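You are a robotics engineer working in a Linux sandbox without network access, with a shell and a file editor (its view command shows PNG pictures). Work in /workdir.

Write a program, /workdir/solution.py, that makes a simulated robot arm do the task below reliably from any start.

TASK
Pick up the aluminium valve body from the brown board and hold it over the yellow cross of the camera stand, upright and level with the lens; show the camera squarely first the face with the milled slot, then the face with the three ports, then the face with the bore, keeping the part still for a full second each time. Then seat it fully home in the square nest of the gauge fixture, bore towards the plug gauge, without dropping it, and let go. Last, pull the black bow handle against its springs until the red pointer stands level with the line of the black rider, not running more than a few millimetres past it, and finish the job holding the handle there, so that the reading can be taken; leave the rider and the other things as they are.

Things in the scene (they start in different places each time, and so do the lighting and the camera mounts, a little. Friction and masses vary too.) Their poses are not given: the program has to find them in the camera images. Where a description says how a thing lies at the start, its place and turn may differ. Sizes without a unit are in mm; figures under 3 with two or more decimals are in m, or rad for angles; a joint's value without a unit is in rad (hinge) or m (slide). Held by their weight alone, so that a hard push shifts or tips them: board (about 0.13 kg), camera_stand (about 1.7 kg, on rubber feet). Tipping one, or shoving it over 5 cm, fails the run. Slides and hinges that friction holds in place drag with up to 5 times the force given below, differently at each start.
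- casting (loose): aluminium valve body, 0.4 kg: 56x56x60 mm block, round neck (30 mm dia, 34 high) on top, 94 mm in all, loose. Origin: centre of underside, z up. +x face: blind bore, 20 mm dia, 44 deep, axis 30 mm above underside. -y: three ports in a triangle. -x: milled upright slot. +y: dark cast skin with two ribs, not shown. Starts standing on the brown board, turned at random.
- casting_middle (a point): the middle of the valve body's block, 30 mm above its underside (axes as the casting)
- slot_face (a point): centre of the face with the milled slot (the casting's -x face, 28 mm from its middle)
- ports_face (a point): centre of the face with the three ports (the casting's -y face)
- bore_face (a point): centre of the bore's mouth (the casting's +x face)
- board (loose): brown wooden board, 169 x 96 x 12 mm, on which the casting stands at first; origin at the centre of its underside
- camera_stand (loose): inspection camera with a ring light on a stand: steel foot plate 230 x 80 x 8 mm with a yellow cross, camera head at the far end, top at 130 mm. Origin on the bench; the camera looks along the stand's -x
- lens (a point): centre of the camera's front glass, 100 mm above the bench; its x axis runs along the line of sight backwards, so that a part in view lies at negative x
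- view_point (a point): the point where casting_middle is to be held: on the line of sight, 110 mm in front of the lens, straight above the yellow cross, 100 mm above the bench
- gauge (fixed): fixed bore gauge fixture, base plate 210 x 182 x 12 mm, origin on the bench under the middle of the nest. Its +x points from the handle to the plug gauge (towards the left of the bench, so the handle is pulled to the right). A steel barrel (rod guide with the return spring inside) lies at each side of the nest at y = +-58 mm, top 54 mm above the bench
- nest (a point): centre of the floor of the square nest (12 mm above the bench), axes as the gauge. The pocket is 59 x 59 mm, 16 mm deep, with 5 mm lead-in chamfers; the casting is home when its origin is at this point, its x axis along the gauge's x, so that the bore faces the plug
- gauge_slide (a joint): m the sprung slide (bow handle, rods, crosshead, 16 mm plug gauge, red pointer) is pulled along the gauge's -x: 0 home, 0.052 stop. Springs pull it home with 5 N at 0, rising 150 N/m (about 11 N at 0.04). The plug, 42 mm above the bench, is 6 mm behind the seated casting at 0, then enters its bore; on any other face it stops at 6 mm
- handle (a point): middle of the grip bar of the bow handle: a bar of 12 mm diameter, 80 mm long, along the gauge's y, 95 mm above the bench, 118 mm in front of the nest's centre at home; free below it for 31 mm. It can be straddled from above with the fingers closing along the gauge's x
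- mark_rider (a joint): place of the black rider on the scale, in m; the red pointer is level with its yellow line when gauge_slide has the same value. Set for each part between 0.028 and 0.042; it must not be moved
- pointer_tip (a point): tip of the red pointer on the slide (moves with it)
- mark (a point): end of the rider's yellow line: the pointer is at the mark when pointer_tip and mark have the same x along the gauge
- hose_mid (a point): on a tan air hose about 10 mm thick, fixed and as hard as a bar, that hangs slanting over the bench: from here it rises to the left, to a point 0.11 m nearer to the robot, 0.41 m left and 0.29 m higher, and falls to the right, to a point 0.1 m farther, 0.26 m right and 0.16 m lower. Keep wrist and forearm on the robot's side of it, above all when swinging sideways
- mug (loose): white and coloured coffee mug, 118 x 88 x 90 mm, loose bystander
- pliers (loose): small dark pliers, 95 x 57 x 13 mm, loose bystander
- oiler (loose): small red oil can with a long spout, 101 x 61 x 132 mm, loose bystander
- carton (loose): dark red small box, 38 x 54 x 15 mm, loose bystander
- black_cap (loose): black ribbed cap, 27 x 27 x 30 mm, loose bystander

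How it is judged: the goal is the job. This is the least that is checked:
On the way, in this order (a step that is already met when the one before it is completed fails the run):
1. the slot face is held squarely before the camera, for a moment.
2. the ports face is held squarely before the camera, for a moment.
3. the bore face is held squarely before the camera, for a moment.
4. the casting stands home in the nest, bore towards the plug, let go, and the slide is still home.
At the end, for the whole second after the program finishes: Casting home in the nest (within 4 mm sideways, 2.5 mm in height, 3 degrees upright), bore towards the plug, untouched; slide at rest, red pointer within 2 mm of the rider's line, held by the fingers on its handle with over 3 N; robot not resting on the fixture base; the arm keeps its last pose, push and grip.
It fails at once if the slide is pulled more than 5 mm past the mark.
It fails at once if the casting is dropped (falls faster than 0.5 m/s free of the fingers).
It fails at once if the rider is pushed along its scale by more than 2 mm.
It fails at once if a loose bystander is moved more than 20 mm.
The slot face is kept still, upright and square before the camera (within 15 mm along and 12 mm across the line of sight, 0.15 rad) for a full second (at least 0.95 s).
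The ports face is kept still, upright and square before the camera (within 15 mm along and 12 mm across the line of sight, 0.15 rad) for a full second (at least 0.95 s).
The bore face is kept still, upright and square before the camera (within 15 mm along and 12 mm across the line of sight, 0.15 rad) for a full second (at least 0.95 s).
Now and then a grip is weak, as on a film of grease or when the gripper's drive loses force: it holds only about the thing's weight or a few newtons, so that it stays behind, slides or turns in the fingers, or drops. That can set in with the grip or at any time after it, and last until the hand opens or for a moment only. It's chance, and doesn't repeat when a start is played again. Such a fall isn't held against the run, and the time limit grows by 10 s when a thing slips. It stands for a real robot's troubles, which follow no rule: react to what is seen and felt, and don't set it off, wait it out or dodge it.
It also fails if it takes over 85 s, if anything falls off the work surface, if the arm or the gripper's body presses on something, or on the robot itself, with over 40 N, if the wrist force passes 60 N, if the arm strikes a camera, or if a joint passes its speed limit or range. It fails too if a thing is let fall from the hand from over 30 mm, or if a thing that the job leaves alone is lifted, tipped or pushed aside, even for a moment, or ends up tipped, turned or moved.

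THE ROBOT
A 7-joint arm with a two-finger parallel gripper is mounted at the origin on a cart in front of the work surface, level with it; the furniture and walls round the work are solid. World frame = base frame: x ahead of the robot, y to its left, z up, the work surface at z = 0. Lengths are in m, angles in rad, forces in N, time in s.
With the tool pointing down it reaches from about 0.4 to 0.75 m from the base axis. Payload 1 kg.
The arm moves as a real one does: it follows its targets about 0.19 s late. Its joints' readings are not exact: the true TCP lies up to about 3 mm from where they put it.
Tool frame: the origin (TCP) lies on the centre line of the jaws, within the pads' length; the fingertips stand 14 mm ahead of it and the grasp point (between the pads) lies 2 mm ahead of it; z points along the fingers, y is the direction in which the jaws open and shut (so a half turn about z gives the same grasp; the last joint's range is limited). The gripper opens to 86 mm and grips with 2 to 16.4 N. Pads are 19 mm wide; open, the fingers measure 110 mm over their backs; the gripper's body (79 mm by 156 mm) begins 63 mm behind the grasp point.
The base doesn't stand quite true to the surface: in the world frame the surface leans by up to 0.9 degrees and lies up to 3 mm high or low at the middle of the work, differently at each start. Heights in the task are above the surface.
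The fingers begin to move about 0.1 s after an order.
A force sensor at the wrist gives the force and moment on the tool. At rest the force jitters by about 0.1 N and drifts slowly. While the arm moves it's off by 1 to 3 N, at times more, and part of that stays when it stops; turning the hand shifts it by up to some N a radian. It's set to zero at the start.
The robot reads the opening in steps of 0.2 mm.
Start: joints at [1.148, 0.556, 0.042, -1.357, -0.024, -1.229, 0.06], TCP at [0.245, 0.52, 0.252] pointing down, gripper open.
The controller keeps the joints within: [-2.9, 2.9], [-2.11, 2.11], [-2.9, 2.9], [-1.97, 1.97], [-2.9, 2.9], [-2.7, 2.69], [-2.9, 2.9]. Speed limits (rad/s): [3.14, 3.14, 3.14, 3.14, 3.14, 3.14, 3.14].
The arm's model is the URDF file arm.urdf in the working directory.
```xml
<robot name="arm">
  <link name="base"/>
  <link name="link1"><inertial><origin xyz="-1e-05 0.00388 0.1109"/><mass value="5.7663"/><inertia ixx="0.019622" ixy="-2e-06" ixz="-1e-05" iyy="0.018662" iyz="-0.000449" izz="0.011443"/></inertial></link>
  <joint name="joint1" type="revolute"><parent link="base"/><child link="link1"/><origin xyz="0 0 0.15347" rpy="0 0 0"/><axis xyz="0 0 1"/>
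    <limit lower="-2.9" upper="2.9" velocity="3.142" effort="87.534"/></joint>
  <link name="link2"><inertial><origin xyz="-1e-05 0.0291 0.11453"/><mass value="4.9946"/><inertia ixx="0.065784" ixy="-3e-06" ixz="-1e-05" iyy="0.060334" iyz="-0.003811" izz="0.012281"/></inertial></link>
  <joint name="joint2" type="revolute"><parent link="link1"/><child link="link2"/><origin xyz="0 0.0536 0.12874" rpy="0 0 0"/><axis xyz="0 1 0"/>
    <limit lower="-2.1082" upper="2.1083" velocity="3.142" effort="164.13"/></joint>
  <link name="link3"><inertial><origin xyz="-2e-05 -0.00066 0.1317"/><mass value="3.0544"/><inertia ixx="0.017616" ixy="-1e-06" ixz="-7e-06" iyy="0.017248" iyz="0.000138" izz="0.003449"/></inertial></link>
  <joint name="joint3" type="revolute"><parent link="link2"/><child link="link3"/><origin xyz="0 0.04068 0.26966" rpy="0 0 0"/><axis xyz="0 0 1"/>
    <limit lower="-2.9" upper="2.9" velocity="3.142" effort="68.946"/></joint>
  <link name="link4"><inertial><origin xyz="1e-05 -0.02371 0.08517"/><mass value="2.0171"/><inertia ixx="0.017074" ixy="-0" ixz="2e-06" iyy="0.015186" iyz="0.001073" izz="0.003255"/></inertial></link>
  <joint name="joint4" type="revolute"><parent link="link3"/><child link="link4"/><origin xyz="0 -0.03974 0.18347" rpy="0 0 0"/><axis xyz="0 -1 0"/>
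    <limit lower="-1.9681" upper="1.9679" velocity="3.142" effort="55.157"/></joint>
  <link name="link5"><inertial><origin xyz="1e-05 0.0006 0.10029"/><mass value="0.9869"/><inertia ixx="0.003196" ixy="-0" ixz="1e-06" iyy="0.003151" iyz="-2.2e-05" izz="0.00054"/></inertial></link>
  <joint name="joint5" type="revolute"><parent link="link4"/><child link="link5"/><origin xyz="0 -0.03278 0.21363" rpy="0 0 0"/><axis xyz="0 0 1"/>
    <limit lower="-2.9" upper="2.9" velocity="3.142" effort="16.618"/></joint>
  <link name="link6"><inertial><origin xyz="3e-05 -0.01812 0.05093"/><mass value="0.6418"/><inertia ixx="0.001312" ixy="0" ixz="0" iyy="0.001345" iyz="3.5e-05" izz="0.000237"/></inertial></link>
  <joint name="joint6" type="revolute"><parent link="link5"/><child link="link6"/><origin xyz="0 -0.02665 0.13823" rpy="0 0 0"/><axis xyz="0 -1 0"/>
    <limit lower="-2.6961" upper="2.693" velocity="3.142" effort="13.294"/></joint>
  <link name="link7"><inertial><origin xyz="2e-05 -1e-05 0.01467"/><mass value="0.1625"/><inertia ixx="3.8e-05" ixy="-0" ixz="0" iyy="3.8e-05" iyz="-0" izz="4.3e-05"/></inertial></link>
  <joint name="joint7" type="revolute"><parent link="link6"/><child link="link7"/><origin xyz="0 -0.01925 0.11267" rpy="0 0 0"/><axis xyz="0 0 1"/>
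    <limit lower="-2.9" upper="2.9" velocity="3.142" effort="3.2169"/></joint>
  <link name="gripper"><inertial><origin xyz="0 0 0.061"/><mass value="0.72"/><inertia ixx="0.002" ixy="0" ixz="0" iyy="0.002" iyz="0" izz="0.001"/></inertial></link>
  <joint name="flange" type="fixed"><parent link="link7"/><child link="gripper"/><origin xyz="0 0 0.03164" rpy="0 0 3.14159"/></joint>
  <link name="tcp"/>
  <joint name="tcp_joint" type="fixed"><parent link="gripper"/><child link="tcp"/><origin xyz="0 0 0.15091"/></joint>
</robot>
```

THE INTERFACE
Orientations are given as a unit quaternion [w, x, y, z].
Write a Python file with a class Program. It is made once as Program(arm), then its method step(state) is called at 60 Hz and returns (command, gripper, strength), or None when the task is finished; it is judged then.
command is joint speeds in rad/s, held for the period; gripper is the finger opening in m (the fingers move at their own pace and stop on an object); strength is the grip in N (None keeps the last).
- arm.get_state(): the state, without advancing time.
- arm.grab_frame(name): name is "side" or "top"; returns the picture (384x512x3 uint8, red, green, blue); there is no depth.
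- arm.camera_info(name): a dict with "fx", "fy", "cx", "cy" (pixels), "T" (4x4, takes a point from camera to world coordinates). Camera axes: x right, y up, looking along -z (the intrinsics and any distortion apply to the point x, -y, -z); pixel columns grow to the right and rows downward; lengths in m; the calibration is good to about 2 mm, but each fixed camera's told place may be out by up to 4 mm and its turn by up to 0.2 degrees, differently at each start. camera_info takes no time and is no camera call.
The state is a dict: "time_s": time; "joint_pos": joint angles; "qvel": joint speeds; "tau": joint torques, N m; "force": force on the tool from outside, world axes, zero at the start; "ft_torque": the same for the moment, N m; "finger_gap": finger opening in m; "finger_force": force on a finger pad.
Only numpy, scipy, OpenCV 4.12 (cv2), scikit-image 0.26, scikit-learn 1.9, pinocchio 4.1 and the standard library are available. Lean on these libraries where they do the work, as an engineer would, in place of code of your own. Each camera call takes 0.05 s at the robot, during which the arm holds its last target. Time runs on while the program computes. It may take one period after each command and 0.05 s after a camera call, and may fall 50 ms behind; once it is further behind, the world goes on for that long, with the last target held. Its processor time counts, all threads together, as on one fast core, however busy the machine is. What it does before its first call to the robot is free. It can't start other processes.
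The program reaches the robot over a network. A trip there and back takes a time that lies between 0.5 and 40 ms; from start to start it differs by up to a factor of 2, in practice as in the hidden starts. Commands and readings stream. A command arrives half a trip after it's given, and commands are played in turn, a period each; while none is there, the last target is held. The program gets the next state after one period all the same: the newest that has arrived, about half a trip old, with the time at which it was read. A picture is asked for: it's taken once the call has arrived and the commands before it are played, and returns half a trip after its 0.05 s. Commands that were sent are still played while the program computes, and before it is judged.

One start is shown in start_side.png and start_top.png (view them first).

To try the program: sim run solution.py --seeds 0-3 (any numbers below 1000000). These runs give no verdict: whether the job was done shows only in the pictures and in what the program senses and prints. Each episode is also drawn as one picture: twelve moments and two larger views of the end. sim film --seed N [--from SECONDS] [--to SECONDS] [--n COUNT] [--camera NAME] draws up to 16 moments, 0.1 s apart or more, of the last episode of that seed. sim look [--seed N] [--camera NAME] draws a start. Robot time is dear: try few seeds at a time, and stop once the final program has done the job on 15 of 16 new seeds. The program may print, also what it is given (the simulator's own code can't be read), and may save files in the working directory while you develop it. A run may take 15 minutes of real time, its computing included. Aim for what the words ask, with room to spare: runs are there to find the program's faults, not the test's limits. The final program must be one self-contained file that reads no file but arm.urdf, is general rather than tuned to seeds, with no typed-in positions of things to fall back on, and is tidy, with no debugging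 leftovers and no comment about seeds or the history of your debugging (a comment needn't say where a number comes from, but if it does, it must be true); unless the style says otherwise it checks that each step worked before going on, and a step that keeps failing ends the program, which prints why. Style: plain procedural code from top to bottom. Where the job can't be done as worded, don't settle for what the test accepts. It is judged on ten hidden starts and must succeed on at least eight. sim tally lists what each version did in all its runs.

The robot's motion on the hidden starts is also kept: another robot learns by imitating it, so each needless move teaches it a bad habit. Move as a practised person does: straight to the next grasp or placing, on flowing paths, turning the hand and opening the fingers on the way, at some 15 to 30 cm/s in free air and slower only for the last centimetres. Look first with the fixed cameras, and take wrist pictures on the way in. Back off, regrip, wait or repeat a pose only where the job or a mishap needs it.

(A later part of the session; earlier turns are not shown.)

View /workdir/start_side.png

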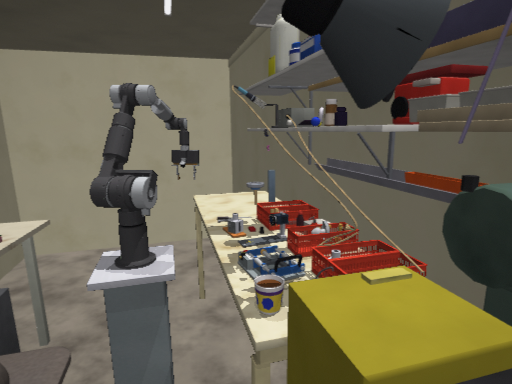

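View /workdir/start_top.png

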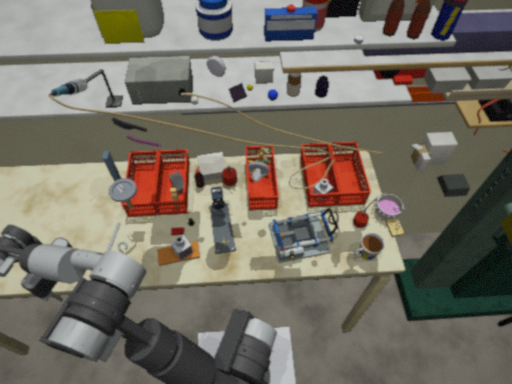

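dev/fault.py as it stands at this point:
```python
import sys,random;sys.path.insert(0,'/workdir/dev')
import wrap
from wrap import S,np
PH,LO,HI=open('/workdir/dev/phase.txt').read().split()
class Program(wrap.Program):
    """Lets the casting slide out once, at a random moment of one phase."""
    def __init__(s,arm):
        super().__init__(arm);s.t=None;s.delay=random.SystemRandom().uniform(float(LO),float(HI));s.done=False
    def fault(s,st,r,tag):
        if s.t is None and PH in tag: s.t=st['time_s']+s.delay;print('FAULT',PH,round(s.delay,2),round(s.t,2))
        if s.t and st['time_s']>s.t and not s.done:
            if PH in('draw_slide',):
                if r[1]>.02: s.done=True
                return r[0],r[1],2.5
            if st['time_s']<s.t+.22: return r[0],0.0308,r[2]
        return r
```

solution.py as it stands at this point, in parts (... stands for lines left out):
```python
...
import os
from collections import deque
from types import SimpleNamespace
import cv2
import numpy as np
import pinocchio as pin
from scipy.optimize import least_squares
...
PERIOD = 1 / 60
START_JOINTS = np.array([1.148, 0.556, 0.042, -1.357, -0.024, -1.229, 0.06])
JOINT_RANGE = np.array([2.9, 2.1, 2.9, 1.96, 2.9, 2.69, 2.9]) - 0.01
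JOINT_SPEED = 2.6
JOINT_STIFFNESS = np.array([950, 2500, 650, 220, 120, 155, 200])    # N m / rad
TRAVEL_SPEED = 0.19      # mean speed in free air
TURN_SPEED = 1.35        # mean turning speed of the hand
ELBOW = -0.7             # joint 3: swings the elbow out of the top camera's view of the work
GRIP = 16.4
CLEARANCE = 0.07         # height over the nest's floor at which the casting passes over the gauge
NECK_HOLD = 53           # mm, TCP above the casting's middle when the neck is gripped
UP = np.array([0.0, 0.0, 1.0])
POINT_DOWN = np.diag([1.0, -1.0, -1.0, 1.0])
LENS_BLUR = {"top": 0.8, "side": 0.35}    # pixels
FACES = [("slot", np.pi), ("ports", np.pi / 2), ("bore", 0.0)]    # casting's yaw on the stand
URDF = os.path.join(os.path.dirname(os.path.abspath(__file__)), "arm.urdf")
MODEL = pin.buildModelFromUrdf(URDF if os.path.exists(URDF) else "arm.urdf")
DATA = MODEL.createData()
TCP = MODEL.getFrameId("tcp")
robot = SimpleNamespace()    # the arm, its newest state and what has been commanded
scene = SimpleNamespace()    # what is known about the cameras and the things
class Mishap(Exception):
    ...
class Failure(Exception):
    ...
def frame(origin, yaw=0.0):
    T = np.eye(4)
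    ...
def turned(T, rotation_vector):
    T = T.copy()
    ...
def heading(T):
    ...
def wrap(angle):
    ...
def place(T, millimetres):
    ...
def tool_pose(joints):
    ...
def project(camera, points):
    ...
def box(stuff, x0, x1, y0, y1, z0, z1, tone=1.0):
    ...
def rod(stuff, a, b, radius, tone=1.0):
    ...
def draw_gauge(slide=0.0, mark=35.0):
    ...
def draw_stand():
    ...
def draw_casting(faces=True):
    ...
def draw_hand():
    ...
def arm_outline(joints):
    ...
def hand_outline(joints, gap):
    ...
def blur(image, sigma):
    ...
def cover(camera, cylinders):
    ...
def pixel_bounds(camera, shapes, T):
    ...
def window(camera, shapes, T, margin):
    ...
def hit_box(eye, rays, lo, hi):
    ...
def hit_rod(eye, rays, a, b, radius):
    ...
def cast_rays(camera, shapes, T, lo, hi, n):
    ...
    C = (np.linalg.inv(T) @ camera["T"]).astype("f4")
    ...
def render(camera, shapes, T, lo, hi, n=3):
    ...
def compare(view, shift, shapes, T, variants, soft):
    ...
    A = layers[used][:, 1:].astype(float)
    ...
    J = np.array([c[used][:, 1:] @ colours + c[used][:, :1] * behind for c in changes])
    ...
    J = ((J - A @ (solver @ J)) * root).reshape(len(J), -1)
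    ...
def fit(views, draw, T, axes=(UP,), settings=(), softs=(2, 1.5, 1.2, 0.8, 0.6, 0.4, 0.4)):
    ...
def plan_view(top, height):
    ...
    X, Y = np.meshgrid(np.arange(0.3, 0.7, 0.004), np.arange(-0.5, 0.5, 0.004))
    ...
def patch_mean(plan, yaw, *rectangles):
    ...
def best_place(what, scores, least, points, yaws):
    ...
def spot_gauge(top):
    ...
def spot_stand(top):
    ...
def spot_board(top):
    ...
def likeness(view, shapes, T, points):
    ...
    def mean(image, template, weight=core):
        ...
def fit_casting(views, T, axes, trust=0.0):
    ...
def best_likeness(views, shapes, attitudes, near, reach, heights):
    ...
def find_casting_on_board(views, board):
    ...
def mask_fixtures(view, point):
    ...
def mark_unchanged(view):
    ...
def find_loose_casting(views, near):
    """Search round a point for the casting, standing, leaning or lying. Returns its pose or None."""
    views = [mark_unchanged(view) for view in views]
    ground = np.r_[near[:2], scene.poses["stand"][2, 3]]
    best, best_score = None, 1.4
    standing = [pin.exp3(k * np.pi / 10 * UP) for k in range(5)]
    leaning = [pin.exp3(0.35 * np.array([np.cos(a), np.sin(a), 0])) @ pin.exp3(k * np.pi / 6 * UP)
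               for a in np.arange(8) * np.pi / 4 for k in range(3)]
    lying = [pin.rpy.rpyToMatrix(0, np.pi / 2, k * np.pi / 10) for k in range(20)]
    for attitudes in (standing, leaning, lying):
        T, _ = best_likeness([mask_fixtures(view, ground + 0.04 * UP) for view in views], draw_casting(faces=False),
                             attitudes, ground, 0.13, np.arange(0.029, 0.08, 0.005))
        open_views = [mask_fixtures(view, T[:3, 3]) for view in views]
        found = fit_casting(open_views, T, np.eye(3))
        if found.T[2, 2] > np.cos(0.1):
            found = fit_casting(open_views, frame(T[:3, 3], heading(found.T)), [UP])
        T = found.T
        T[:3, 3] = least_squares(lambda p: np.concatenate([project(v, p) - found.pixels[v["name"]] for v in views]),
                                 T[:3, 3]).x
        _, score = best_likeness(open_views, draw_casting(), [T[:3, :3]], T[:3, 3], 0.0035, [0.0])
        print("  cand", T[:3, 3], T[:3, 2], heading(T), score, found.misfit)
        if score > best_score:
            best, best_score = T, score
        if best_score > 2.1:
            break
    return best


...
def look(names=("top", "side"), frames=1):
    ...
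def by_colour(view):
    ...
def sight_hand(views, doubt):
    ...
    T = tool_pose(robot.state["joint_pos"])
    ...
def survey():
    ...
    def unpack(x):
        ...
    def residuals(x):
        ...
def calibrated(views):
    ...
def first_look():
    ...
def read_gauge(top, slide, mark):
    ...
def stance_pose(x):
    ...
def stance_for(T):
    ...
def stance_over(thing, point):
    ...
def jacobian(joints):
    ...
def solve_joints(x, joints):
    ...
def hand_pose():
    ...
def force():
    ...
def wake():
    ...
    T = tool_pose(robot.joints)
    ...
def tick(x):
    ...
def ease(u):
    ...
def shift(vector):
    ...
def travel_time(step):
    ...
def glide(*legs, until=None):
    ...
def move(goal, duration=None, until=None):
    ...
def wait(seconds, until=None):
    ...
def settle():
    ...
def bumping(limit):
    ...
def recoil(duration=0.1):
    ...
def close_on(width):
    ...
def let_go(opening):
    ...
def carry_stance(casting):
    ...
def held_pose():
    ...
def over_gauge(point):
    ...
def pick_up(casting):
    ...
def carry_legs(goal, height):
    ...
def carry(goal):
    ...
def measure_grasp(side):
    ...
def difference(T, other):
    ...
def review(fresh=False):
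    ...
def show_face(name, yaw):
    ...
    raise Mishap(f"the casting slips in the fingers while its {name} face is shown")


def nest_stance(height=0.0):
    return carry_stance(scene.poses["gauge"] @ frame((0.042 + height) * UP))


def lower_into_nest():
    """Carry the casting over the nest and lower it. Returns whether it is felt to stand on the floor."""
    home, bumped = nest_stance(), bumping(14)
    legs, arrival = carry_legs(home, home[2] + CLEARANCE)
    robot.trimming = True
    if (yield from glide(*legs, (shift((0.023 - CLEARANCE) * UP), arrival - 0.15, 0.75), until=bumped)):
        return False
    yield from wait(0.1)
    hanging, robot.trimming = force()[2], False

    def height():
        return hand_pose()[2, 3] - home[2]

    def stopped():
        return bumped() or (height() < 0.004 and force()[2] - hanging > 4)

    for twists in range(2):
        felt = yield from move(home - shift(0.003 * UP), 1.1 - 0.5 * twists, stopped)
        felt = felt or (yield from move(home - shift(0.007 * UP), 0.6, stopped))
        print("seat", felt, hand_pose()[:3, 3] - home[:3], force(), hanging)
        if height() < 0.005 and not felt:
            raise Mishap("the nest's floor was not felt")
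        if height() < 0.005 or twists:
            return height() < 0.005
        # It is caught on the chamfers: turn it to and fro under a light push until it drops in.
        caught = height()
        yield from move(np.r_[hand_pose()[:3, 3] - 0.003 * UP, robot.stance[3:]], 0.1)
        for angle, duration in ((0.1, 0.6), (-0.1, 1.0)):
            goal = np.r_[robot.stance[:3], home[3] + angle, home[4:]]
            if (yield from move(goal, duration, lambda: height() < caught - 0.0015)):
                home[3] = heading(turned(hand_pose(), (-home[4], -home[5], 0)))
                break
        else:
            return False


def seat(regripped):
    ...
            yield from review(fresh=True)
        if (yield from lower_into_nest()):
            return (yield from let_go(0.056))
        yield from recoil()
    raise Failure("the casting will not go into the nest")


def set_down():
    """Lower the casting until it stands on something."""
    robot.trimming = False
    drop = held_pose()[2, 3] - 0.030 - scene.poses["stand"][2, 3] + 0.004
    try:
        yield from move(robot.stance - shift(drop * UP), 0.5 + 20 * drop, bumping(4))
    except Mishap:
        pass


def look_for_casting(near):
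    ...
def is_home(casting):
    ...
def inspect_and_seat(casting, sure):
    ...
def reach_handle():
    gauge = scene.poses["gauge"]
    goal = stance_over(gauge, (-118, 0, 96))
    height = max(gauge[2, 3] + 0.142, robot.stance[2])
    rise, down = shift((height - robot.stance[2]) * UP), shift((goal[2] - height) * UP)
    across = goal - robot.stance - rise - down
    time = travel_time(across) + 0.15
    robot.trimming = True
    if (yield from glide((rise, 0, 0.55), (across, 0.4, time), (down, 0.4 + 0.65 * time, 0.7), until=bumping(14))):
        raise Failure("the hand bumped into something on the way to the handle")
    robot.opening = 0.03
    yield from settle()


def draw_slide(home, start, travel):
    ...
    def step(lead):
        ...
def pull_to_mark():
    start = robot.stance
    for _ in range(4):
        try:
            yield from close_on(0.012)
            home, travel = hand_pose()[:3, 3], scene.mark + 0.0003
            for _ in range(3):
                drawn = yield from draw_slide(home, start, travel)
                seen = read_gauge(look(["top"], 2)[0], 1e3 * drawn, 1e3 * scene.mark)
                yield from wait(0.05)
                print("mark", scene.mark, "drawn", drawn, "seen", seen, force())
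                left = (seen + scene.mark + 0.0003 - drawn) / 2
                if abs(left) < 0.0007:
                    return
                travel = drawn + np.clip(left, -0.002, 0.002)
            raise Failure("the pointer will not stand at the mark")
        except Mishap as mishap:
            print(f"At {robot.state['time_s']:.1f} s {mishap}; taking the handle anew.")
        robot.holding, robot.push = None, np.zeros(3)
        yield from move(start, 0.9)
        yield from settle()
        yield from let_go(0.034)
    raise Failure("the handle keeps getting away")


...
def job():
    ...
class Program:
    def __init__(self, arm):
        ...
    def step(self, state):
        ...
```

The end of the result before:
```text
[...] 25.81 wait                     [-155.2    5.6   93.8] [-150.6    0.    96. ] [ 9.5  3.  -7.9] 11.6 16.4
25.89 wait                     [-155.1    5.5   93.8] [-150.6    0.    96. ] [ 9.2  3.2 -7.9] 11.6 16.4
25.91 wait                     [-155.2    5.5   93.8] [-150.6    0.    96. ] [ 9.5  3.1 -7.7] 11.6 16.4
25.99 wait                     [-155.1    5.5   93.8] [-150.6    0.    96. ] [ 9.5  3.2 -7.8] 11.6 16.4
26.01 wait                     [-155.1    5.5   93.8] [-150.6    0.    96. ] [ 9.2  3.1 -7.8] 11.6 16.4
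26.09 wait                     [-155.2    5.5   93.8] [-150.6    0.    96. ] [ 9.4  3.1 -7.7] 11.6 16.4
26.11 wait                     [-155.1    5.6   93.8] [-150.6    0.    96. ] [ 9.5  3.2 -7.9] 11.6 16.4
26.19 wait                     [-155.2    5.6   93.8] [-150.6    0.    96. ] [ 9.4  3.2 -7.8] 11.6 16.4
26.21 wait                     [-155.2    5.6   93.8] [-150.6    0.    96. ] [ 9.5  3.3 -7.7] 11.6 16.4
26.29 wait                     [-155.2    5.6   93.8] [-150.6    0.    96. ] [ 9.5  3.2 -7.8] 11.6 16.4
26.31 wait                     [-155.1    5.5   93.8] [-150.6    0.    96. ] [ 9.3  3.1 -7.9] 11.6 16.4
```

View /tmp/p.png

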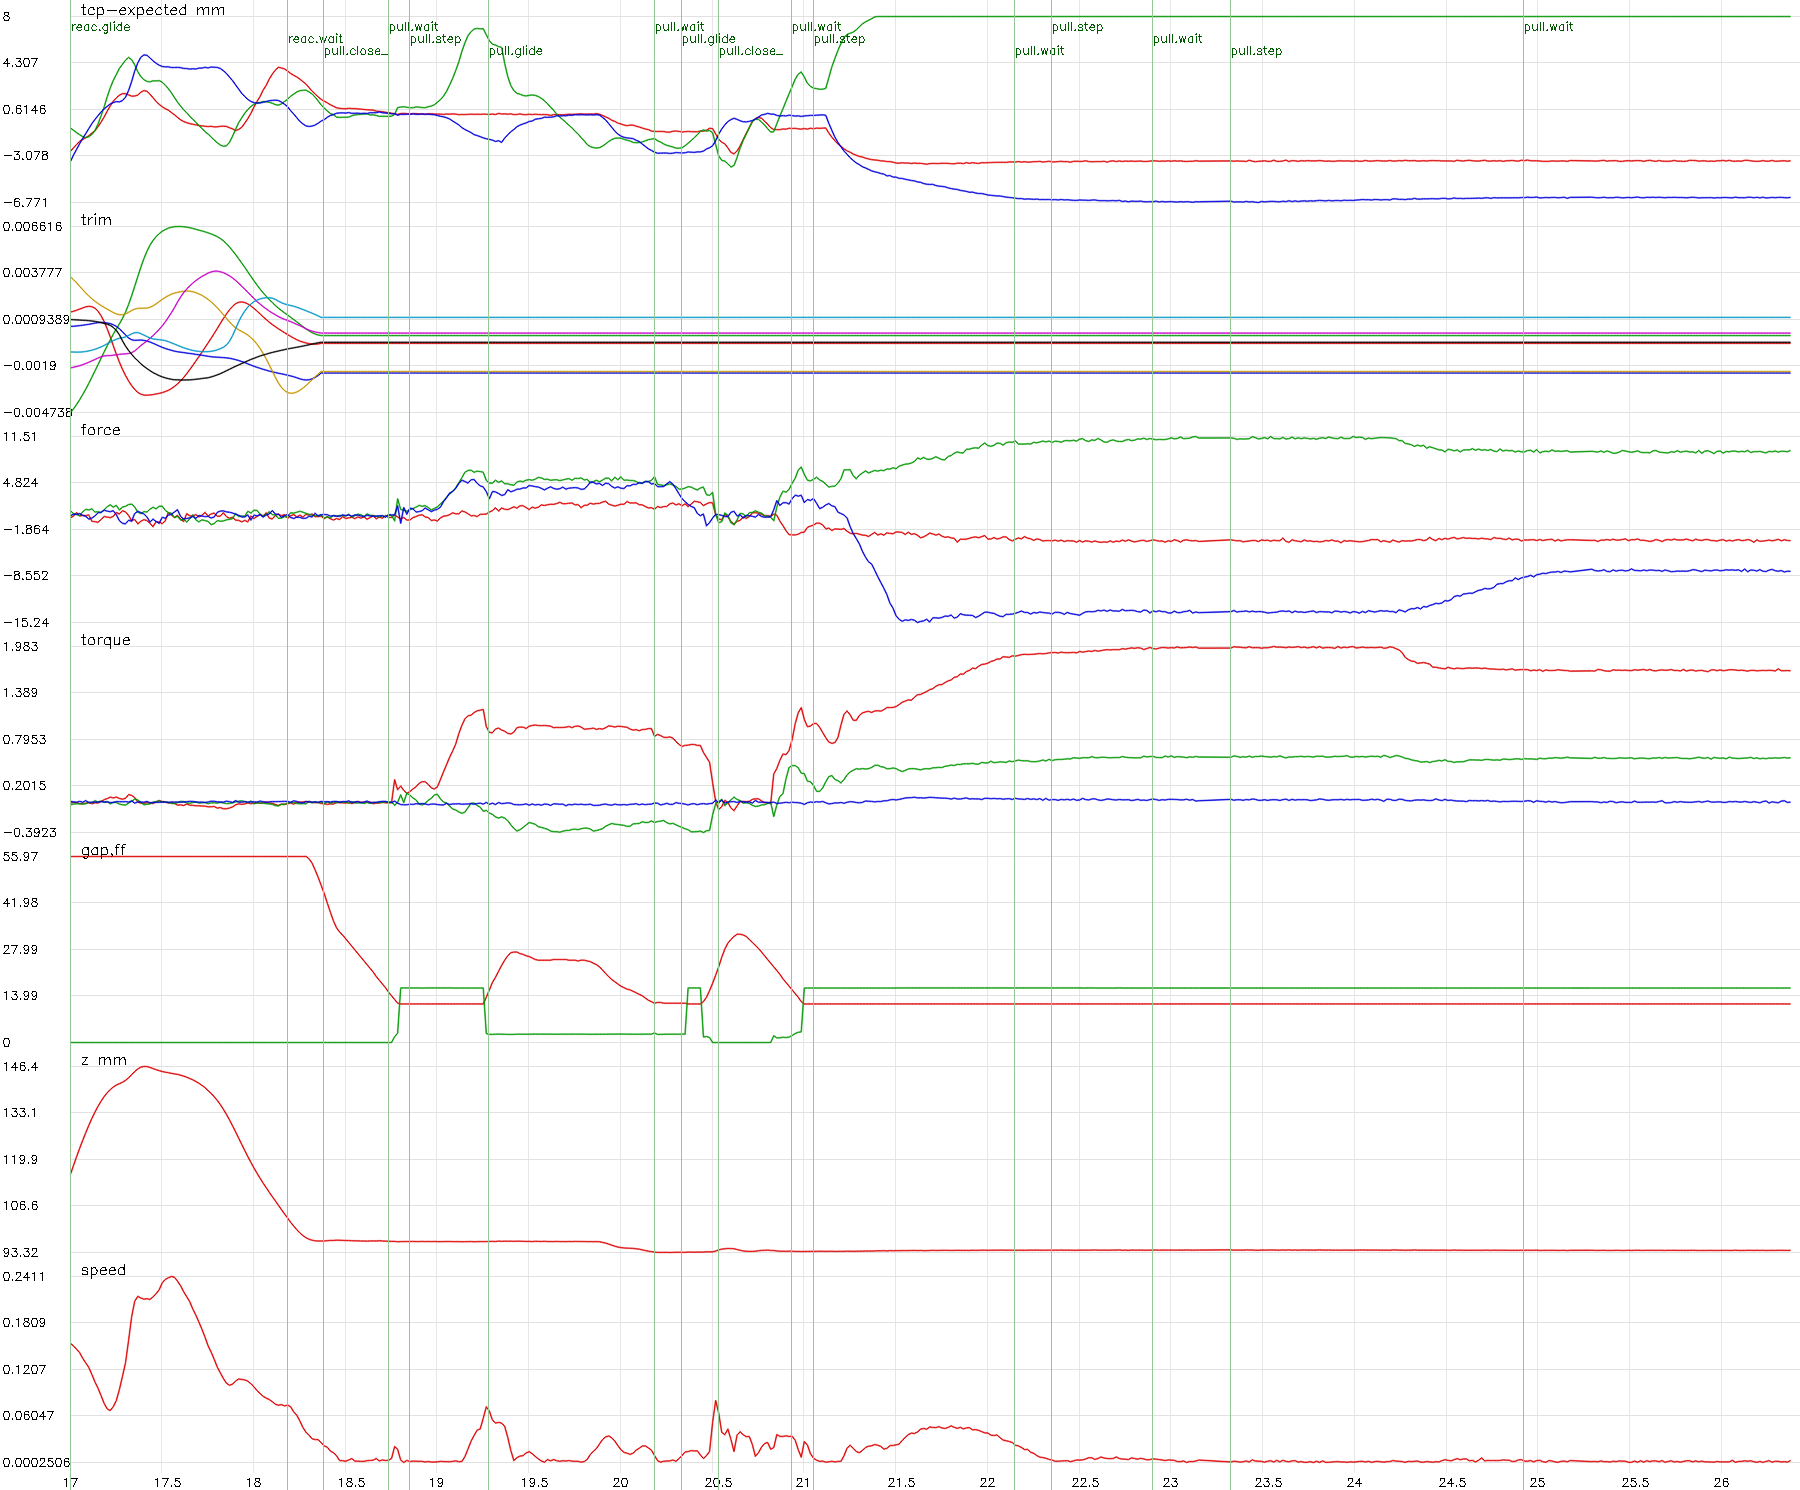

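```bash
cd /workdir && export OMP_NUM_THREADS=1 OPENBLAS_NUM_THREADS=1 && python - <<'E'
s=open('solution.py').read()
s=s.replace("""        yield from move(start, 0.9)
        yield from settle()
        yield from let_go(0.034)
""","""        yield from move(start, 0.9)
        robot.opening, robot.trimming = 0.034, True
        yield from wait(0.8)
""")
s=s.replace("""    goal = stance_over(gauge, (-118, 0, 96))
""","""    goal = stance_over(gauge, (-117.3, 0, 96))    # a little short, so that closing doesn't draw the slide
""")
open('solution.py','w').write(s)
E
sim run dev/fault.py --seeds 25-26 | grep -v -e grasp -e '^    \(slot\|ports\|bore\)'; echo "seat/lower_into_nest 0.3 2.2" > dev/phase.txt;  sim run dev/fault.py --seeds 13-16 | grep -v -e grasp -e '^    \(slot\|ports\|bore\)'
```

```text
seed 25: ran (27.31 s, 1.12 s of it while the program computed)
  peaks (forces smoothed over 0.04 s; joint_speed as a share of its limit): {'wrist_N': 14.95, 'joint_speed': 0.75}
  printed:
    log 3277437435
    seat True [-0.0001 -0.0008  0.0007] [-0.0121  1.1165 -0.2097] -4.407352225925072
    FAULT draw_slide 0.94 19.74
    At 19.8 s the grip gave way; taking the handle anew.
    mark 0.035679122185412866 drawn 0.03635046737807609 seen -0.0009047062214410957 [-3.4691 10.8861 10.0266]
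    END t=24.6 drift [ 0.0857 -0.0341  0.0861] left -0.94 gap 0.011596 16.396335661411285
seed 26: ran (28.79 s, 1.06 s of it while the program computed)
  peaks (forces smoothed over 0.04 s; joint_speed as a share of its limit): {'wrist_N': 15.01, 'joint_speed': 0.8}
  printed:
    log 3277778409
    seat True [-0.0006 -0.0006  0.0001] [-0.1344  1.8438  0.2518] -3.8475369066018343
    FAULT draw_slide 0.54 19.2
    At 19.2 s the grip gave way; taking the handle anew.
    mark 0.035054279242701124 drawn 0.03575142987724673 seen -0.0015111745207083943 [-3.2994 11.148   8.3602]
    mark 0.035054279242701124 drawn 0.034761960840100165 seen -0.000588292092090093 [-3.5125  9.2881 11.1004]
    END t=26.1 drift [ 0.0287 -0.0029  0.002 ] left -0.52 gap 0.011596 16.419064700603485
seed 25 drawn, picture: /workdir/pics/film_96_25.png
seed 26 drawn, picture: /workdir/pics/film_96_26.png
2 run
seed 13: ran (20.21 s, 2.63 s of it while the program computed)
  peaks (forces smoothed over 0.04 s; joint_speed as a share of its limit): {'wrist_N': 6.67, 'joint_speed': 0.74}
  printed:
    log 3331955319
    FAULT seat/lower_into_nest 0.32 13.81
    At 14.2 s the grip gave way; looking for the casting.
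      cand [ 0.4431 -0.0855  0.0273] [0. 0. 1.] 2.723740159624493 2.0768237 5.7307639639898245
      cand [ 0.4431 -0.0855  0.0281] [0. 0. 1.] 2.7221108477908897 2.0892644 5.726127916899821
      cand [ 0.4444 -0.0865  0.0281] [ 0.9206 -0.3906 -0.0041] -1.8256781687987604 2.2380638 5.35822110135806
    Stopped: the casting lies on its side.
    END t=17.5 drift [ 0.009  -0.0043 -0.0041] left 4.49 gap 0.055973 0.0
seed 14: ran (27.74 s, 2.42 s of it while the program computed)
  peaks (forces smoothed over 0.04 s; joint_speed as a share of its limit): {'wrist_N': 22.76, 'joint_speed': 0.76}
  printed:
    log 3331884440
    FAULT seat/lower_into_nest 2.12 14.76
    seat True [ 0.0002 -0.0008  0.0222] [-1.6382  4.0447 11.1991] -3.564630494170309
    At 17.4 s the casting bumped into something; looking for the casting.
      cand [ 0.5274 -0.1624  0.0408] [0. 0. 1.] 1.5734510489853897 1.6943536 5.55100260368417
      cand [ 0.5243 -0.17    0.0433] [0.0892 0.2247 0.9703] 1.5914808790689094 1.6064906 5.898802426435601
      cand [ 0.5272 -0.1631  0.0422] [ 0.9996  0.0196 -0.0185] 0.6902399142574757 1.3915496 5.971928329926306
    mark 0.030789082213131393 drawn 0.03142138200178574 seen -0.0006663891935594037 [-0.7089 10.3933  6.9354]
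    END t=25.1 drift [-0.0233  0.0029  0.0325] left -0.90 gap 0.011596 16.394758969545364
seed 15: ran (25.85 s, 2.55 s of it while the program computed)
  peaks (forces smoothed over 0.04 s; joint_speed as a share of its limit): {'wrist_N': 14.97, 'joint_speed': 0.77}
  printed:
    log 3331875081
    FAULT seat/lower_into_nest 1.95 14.68
    At 15.1 s the grip gave way; looking for the casting.
      cand [ 0.4973 -0.1946  0.037 ] [0. 0. 1.] 1.7435825058152443 1.7360942 5.632253129272131
      cand [ 0.4979 -0.1851  0.0405] [-0.0276 -0.2173  0.9757] 1.7865774207890825 1.590188 5.987026996614375
      cand [ 0.4988 -0.1949  0.0386] [ 0.9904  0.1384 -0.0003] -1.449710855031287 1.3630742 5.9608681201349345
    mark 0.03367036004877998 drawn 0.03428482585894617 seen 0.0005218188620371436 [-2.1203 10.0555  5.813 ]
    END t=23.1 drift [ 0.0061  0.031  -0.0075] left 0.34 gap 0.011596 16.400522589683533
seed 16: ran (30.92 s, 3.96 s of it while the program computed)
  peaks (forces smoothed over 0.04 s; joint_speed as a share of its limit): {'wrist_N': 16.12, 'joint_speed': 0.81}
  printed:
    log 3331918156
    FAULT seat/lower_into_nest 1.2 14.05
    At 14.4 s the grip gave way; looking for the casting.
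      cand [ 0.4946 -0.1704  0.0346] [ 0.1962 -0.0519  0.9792] 1.6891157497005445 1.3215731 6.579256884336331
      cand [ 0.4923 -0.1812  0.0439] [0.0329 0.2282 0.9731] 1.7874579552260266 1.359524 6.3785204372144175
      cand [ 0.4939 -0.194   0.0441] [-0.3084  0.9174  0.2514] -0.8888094643401488 1.3544724 6.574246958731324
      cand [ 0.4939 -0.176   0.0411] [0.0744 0.0923 0.993 ] 1.7528483915642148 1.45323 6.589697852775544
      cand [ 0.4927 -0.1786  0.0454] [-0.0128  0.2296  0.9732] 1.7947631483051014 1.4122627 6.3735037108254025
      cand [ 0.4917 -0.1953  0.0486] [-0.2954  0.9416  0.1614] -0.8298995241065746 1.4111694 6.663806838430975
    mark 0.03642473991768069 drawn 0.037027005177135454 seen -0.0014399547111619243 [-3.6647 11.6168  3.5434]
    mark 0.03642473991768069 drawn 0.036167837833058575 seen -0.00013364660159113838 [-1.7483  9.364   8.547 ]
    END t=28.2 drift [ 0.0192  0.0519 -0.0051] left 0.08 gap 0.011596 16.404840499162674
seed 13 drawn, picture: /workdir/pics/film_100_13.png
seed 14 drawn, picture: /workdir/pics/film_100_14.png
seed 15 drawn, picture: /workdir/pics/film_100_15.png
seed 16 drawn, picture: /workdir/pics/film_100_16.png
4 run
```

```bash
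cd /workdir && export OMP_NUM_THREADS=1 OPENBLAS_NUM_THREADS=1 && cat dev/d5.py dev/d6.py; python dev/d5.py 3331955319 3331884440 3331875081 3331918156; python - <<'E'
import pickle,numpy as np,sys
sys.path[:0]=['.','dev']
import solution as S
for i in '3331955319 3331884440 3331875081 3331918156'.split():
    R=pickle.load(open(f'logs/r_{i}.pkl','rb'));G=R['scene']['poses']['gauge'];print(G[:3,3],S.heading(G))
E
```

View /tmp/g.png

```text
from d3 import *
o=[]
for id in sys.argv[1:]:
    R=pickle.load(open(f'logs/r_{id}.pkl','rb'));P=R['pics'];ks=[k for k,p in enumerate(P) if 'look_for' in p[3]]
    c=R['scene']['poses']['gauge'][:3,3]+[-.02,.1,.04]
    for k in (ks[0],ks[2]):
        v,st=views_at(R,k);x=crop(v['image'],S.project(v,c),*((95,76,5) if v['name']=='top' else (95,76,5)));cv2.putText(x,id,(3,15),0,.5,(0,0,255));o.append(x)
cv2.imwrite('/tmp/g.png',grid(o,4))
from d3 import *
import time
np.set_printoptions(precision=3,suppress=True)
o=[]
for id in sys.argv[1:]:
    R=pickle.load(open(f'logs/r_{id}.pkl','rb'));P=R['pics'];ks=[k for k,p in enumerate(P) if 'look_for' in p[3]];vars(S.scene).update(R['scene'])
    def two(k): v,st=views_at(R,k);v['image']=(v['image']+views_at(R,k+1)[0]['image'])/2;return v
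    S.scene.first_views={'top':two(0),'side':two(2)}
    V=[two(ks[0]),two(ks[2])];l=[l for l in R['log'] if 'look_for' in l['tag']][0];near=S.tool_pose(l['joint_pos'])[:3,3];print(id,near)
    t=time.time();T=S.find_loose_casting(V,near);print(time.time()-t)
    if T is None: T=S.frame(near-[0,0,.12])
    o+=[overlay(v,S.draw_casting(),T,(0,0),40,40,8) for v in V]
cv2.imwrite('/tmp/g.png',grid(o,6))
[ 0.52137236 -0.24575742 -0.00326913] 1.538678673554333
[ 0.52726121 -0.16355263 -0.00069497] 1.5816693549000043
[ 0.49557627 -0.19378098 -0.00409253] 1.7272524867472898
[ 0.49578891 -0.17853846  0.00059771] 1.774129963808935
```

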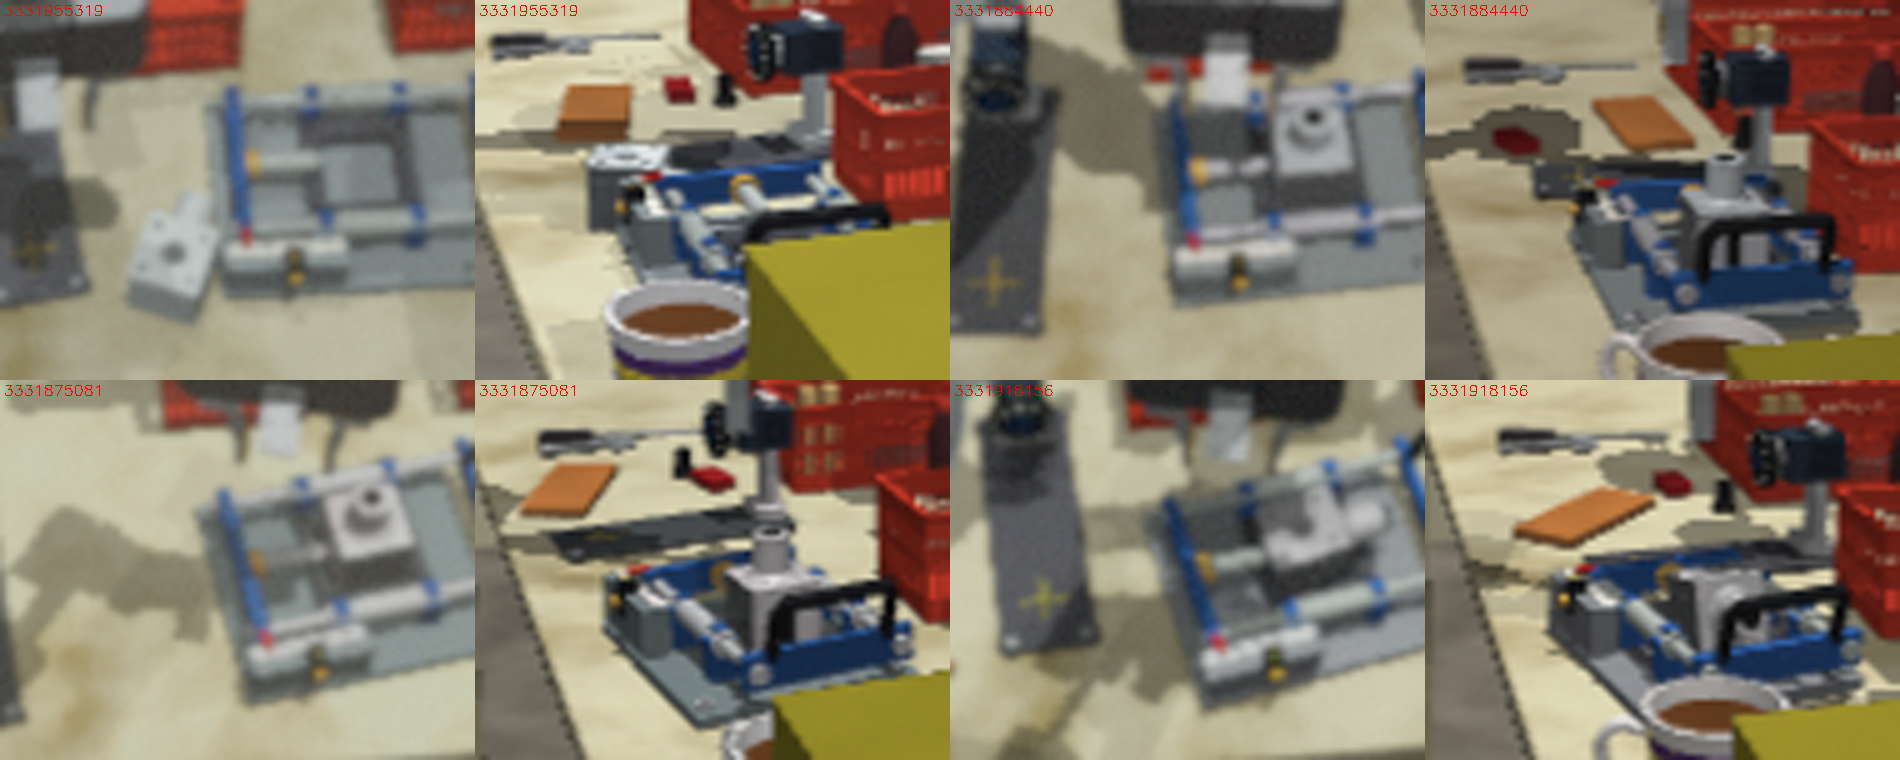

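```bash
cd /workdir && export OMP_NUM_THREADS=1 OPENBLAS_NUM_THREADS=1 && python - <<'E'
s=open('solution.py').read()
a=s.index("def lower_into_nest():");b=s.index("def set_down():")
s=s[:a]+'''def seen_on_floor():
    """Whether the side camera sees the held casting down on the nest's floor."""
    side = mask_fixtures(look(["side"])[0], held_pose()[:3, 3])
    off = (hand_pose() @ measure_grasp(side))[:3, 3] - place(scene.poses["gauge"], (0, 0, 42))
    print("floor", off)
    return np.all(np.abs(off) < (0.008, 0.008, 0.004))


def twist_in(home):
    """Turn a casting that is caught on the chamfers to and fro. Returns the hand's yaw if it drops in."""
    caught = hand_pose()[2, 3]
    for angle, duration in ((0.1, 0.6), (-0.1, 1.0)):
        goal = np.r_[robot.stance[:3], home[3] + angle, home[4:]]
        if (yield from move(goal, duration, lambda: hand_pose()[2, 3] < caught - 0.0015)):
            return heading(turned(hand_pose(), (-home[4], -home[5], 0)))
    return None


def lower_into_nest():
    """Carry the casting over the nest and lower it. Returns whether it stands on the floor."""
    home, bumped = nest_stance(), bumping(14)
    legs, arrival = carry_legs(home, home[2] + CLEARANCE)
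    robot.trimming = True
    if (yield from glide(*legs, (shift((0.023 - CLEARANCE) * UP), arrival - 0.15, 0.75), until=bumped)):
        yield from recoil()
        return seen_on_floor()
    yield from wait(0.1)
    hanging, robot.trimming = force()[2], False

    def low():
        return hand_pose()[2, 3] - home[2] < 0.005

    def stopped():
        return bumped() or (low() and force()[2] - hanging > 4)

    for twisted in (False, True):
        felt = yield from move(home - shift(0.003 * UP), 0.6 if twisted else 1.1, stopped)
        felt = felt or (yield from move(home - shift(0.007 * UP), 0.6, stopped))
        print("seat", felt, hand_pose()[:3, 3] - home[:3], force(), hanging)
        if low() and not felt:
            raise Mishap("the nest's floor was not felt")
        if low() or twisted:
            return low()
        # Stopped early: it has either slid down in the fingers or is caught on the chamfers.
        yield from move(np.r_[hand_pose()[:3, 3] - 0.003 * UP, robot.stance[3:]], 0.1)
        if seen_on_floor():
            return True
        yaw = yield from twist_in(home)
        if yaw is None:
            return False
        home[3] = yaw


def seat(regripped):
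    for attempt in range(3):
        if attempt or regripped:
            yield from carry(nest_stance(CLEARANCE))
            yield from review(fresh=True)
        if (yield from lower_into_nest()):
            return (yield from let_go(0.056))
        yield from recoil()
        yield from settle()
    raise Failure("the casting will not go into the nest")


'''+s[b:]
s=s.replace("""        print("  cand", T[:3, 3], T[:3, 2], heading(T), score, found.misfit)
""","""        score -= 0.5 * (found.misfit - scene.sightings["casting"].misfit)
        print("  cand", T[:3, 3], T[:3, 2], heading(T), score, found.misfit, scene.sightings["casting"].misfit)
""")
open('solution.py','w').write(s)
s=open('dev/fault.py').read()
s=s.replace("PH,LO,HI=","PH,LO,HI,DUR=").replace("s.t+.22","s.t+float(DUR)")
open('dev/fault.py','w').write(s)
E
python - <<'E'
import pickle,glob,sys
sys.path[:0]=['/workdir','/workdir/dev']
import solution
o=[]
for f in sorted(glob.glob('/workdir/logs/r_*')):
    R=pickle.load(open(f,'rb'))
    if any('look_for' in p[3] for p in R['pics']): o.append(f[-14:-4])
print(' '.join(o));open('/tmp/ids','w').write(' '.join(o))
E
python dev/d6.py $(cat /tmp/ids)
```

View /tmp/g.png

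```text
1688495564 1932317024 2092894862 2092897615 2092919691 2092933074 2137264836 2146109017 2151898096 2155499296 3331875081 3331884440 3331918156 3331955319
1688495564 [0.458 0.063 0.155]
  cand [0.473 0.065 0.04 ] [0. 0. 1.] -1.0325266286715569 1.989436801111855 5.473341241371582 5.276559001767899
  cand [0.473 0.065 0.04 ] [0. 0. 1.] -1.0241103908408653 1.9901480810005938 5.469030478926868 5.276559001767899
  cand [0.474 0.064 0.041] [ 0.676  0.737 -0.012] -0.5660582059143868 1.2896789573265495 5.898961379168023 5.276559001767899
1.4655516147613525
1932317024 [0.481 0.224 0.124]
  cand [0.478 0.223 0.044] [0. 0. 1.] 1.6113192071519913 2.7397727559314213 5.835344932799251 5.58120113649559
0.361696720123291
2092894862 [ 0.5   -0.092  0.166]
  cand [ 0.489 -0.084  0.029] [0. 0. 1.] 0.633065451834537 2.1182546063781524 5.530829447594938 5.237108138195481
0.38599419593811035
2092897615 [ 0.521 -0.149  0.165]
  cand [ 0.532 -0.153  0.026] [ 0.112 -0.255  0.96 ] 1.1525727511190815 0.8679617021091617 6.116363282988275 5.2641094830745185
  cand [ 0.535 -0.158  0.041] [-0.337 -0.137  0.932] 1.1526762510640374 0.7790496397989193 6.093226771469844 5.2641094830745185
  cand [ 0.52  -0.171  0.047] [ 0.999 -0.051  0.009] -1.6892071466980283 0.8209015536960083 6.208997755229621 5.2641094830745185
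1.2840712070465088
2092919691 [ 0.457 -0.056  0.16 ]
  cand [ 0.416 -0.038  0.027] [0. 0. 1.] 0.9779420978297549 2.1878253078148977 5.532297904104452 5.3390717764175974
0.3602628707885742
2092933074 [ 0.488 -0.073  0.17 ]
  cand [ 0.411 -0.105  0.024] [ 0.108 -0.084  0.991] 1.7114507905869234 0.7064052050355292 6.340378531490455 5.51359495886498
  cand [ 0.476 -0.036  0.041] [-0.27   0.243  0.932] 0.6114156037545624 1.8375484809392733 5.929586291969343 5.51359495886498
  cand [ 0.408 -0.109  0.026] [ 0.038 -0.993 -0.109] -3.0948335965010494 0.6760266779132937 6.323778770396791 5.51359495886498
1.2300124168395996
2137264836 [ 0.459 -0.128  0.16 ]
  cand [ 0.46  -0.086  0.034] [0.136 0.117 0.984] 0.9717757782635793 1.8496024487858893 5.528536179777566 5.311139419481913
  cand [ 0.458 -0.089  0.035] [0.171 0.156 0.973] 0.8840429290748225 2.0422256458678403 5.347308855285295 5.311139419481913
  cand [ 0.459 -0.09   0.036] [ 0.619  0.735 -0.278] 0.7096482111290291 1.220363830286482 5.914915686139784 5.311139419481913
1.208641529083252
2146109017 [ 0.501 -0.171  0.142]
  cand [ 0.499 -0.18   0.042] [0.003 0.178 0.984] 1.3284473894313455 1.3118308307071311 6.014566669163713 5.484749231304294
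  cand [ 0.49  -0.179  0.043] [0.253 0.18  0.951] -1.8974036421795335 0.8265829798891113 6.2369444470631805 5.484749231304294
  cand [ 0.497 -0.181  0.04 ] [ 0.186  0.966 -0.181] 1.3607388258602438 1.016673133066015 6.128848853691551 5.484749231304294
1.19993257522583
2151898096 [ 0.463 -0.037  0.166]
  cand [0.435 0.002 0.029] [0. 0. 1.] 0.5499334731069657 2.6811881612901836 5.229387441522737 5.189871102054764
0.3706228733062744
2155499296 [ 0.472 -0.131  0.168]
  cand [ 0.454 -0.031  0.031] [0. 0. 1.] 1.0852303293123053 2.0756040662013584 5.222885098640308 5.132616695245906
  cand [ 0.454 -0.032  0.031] [0. 0. 1.] 1.0803209568950431 2.0799604188772616 5.217720061745533 5.132616695245906
  cand [ 0.455 -0.031  0.031] [0.489 0.871 0.041] -2.5175309240668353 1.508918922943712 5.775358769173545 5.132616695245906
1.4244251251220703
3331875081 [ 0.494 -0.195  0.118]
  cand [ 0.497 -0.195  0.037] [0. 0. 1.] 1.7435825058152443 1.5895035599466345 5.632253129272131 5.3390717764175974
  cand [ 0.498 -0.185  0.04 ] [-0.028 -0.217  0.976] 1.7865774207890825 1.2662104163298338 5.987026996614375 5.3390717764175974
  cand [ 0.499 -0.195  0.039] [ 0.99   0.138 -0.   ] -1.449710855031287 1.0521760116053818 5.9608681201349345 5.3390717764175974
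1.3886847496032715
3331884440 [ 0.523 -0.161  0.121]
  cand [ 0.527 -0.162  0.041] [0. 0. 1.] 1.57344194099974 1.553867638163311 5.544941415991671 5.2641094830745185
  cand [ 0.524 -0.17   0.043] [0.099 0.222 0.97 ] 1.6017240105102752 1.2658631063734882 5.924099464480374 5.2641094830745185
  cand [ 0.527 -0.163  0.042] [ 1.     0.02  -0.019] 0.723043132540844 1.024933700009635 5.981633287889233 5.2641094830745185
1.3454489707946777
3331918156 [ 0.499 -0.177  0.152]
  cand [ 0.495 -0.173  0.039] [0.101 0.023 0.995] 1.7202742249641567 0.8707294482191372 6.548942893786569 5.51359495886498
  cand [ 0.492 -0.181  0.044] [0.014 0.24  0.971] 1.7846011386486744 0.9311508069952601 6.35808045424946 5.51359495886498
  cand [ 0.495 -0.195  0.044] [-0.285  0.93   0.234] -0.982443378920998 0.8490814391681685 6.585036525032427 5.51359495886498
1.2444660663604736
3331955319 [ 0.496 -0.064  0.166]
  cand [ 0.443 -0.086  0.027] [0. 0. 1.] 2.723740159624493 1.829995798498092 5.7307639639898245 5.237108138195481
  cand [ 0.443 -0.086  0.028] [0. 0. 1.] 2.7221108477908897 1.8447545035006132 5.726127916899821 5.237108138195481
  cand [ 0.444 -0.086  0.028] [ 0.921 -0.391 -0.004] -1.8256781687987604 2.17750733067457 5.35822110135806 5.237108138195481
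1.404259204864502
```

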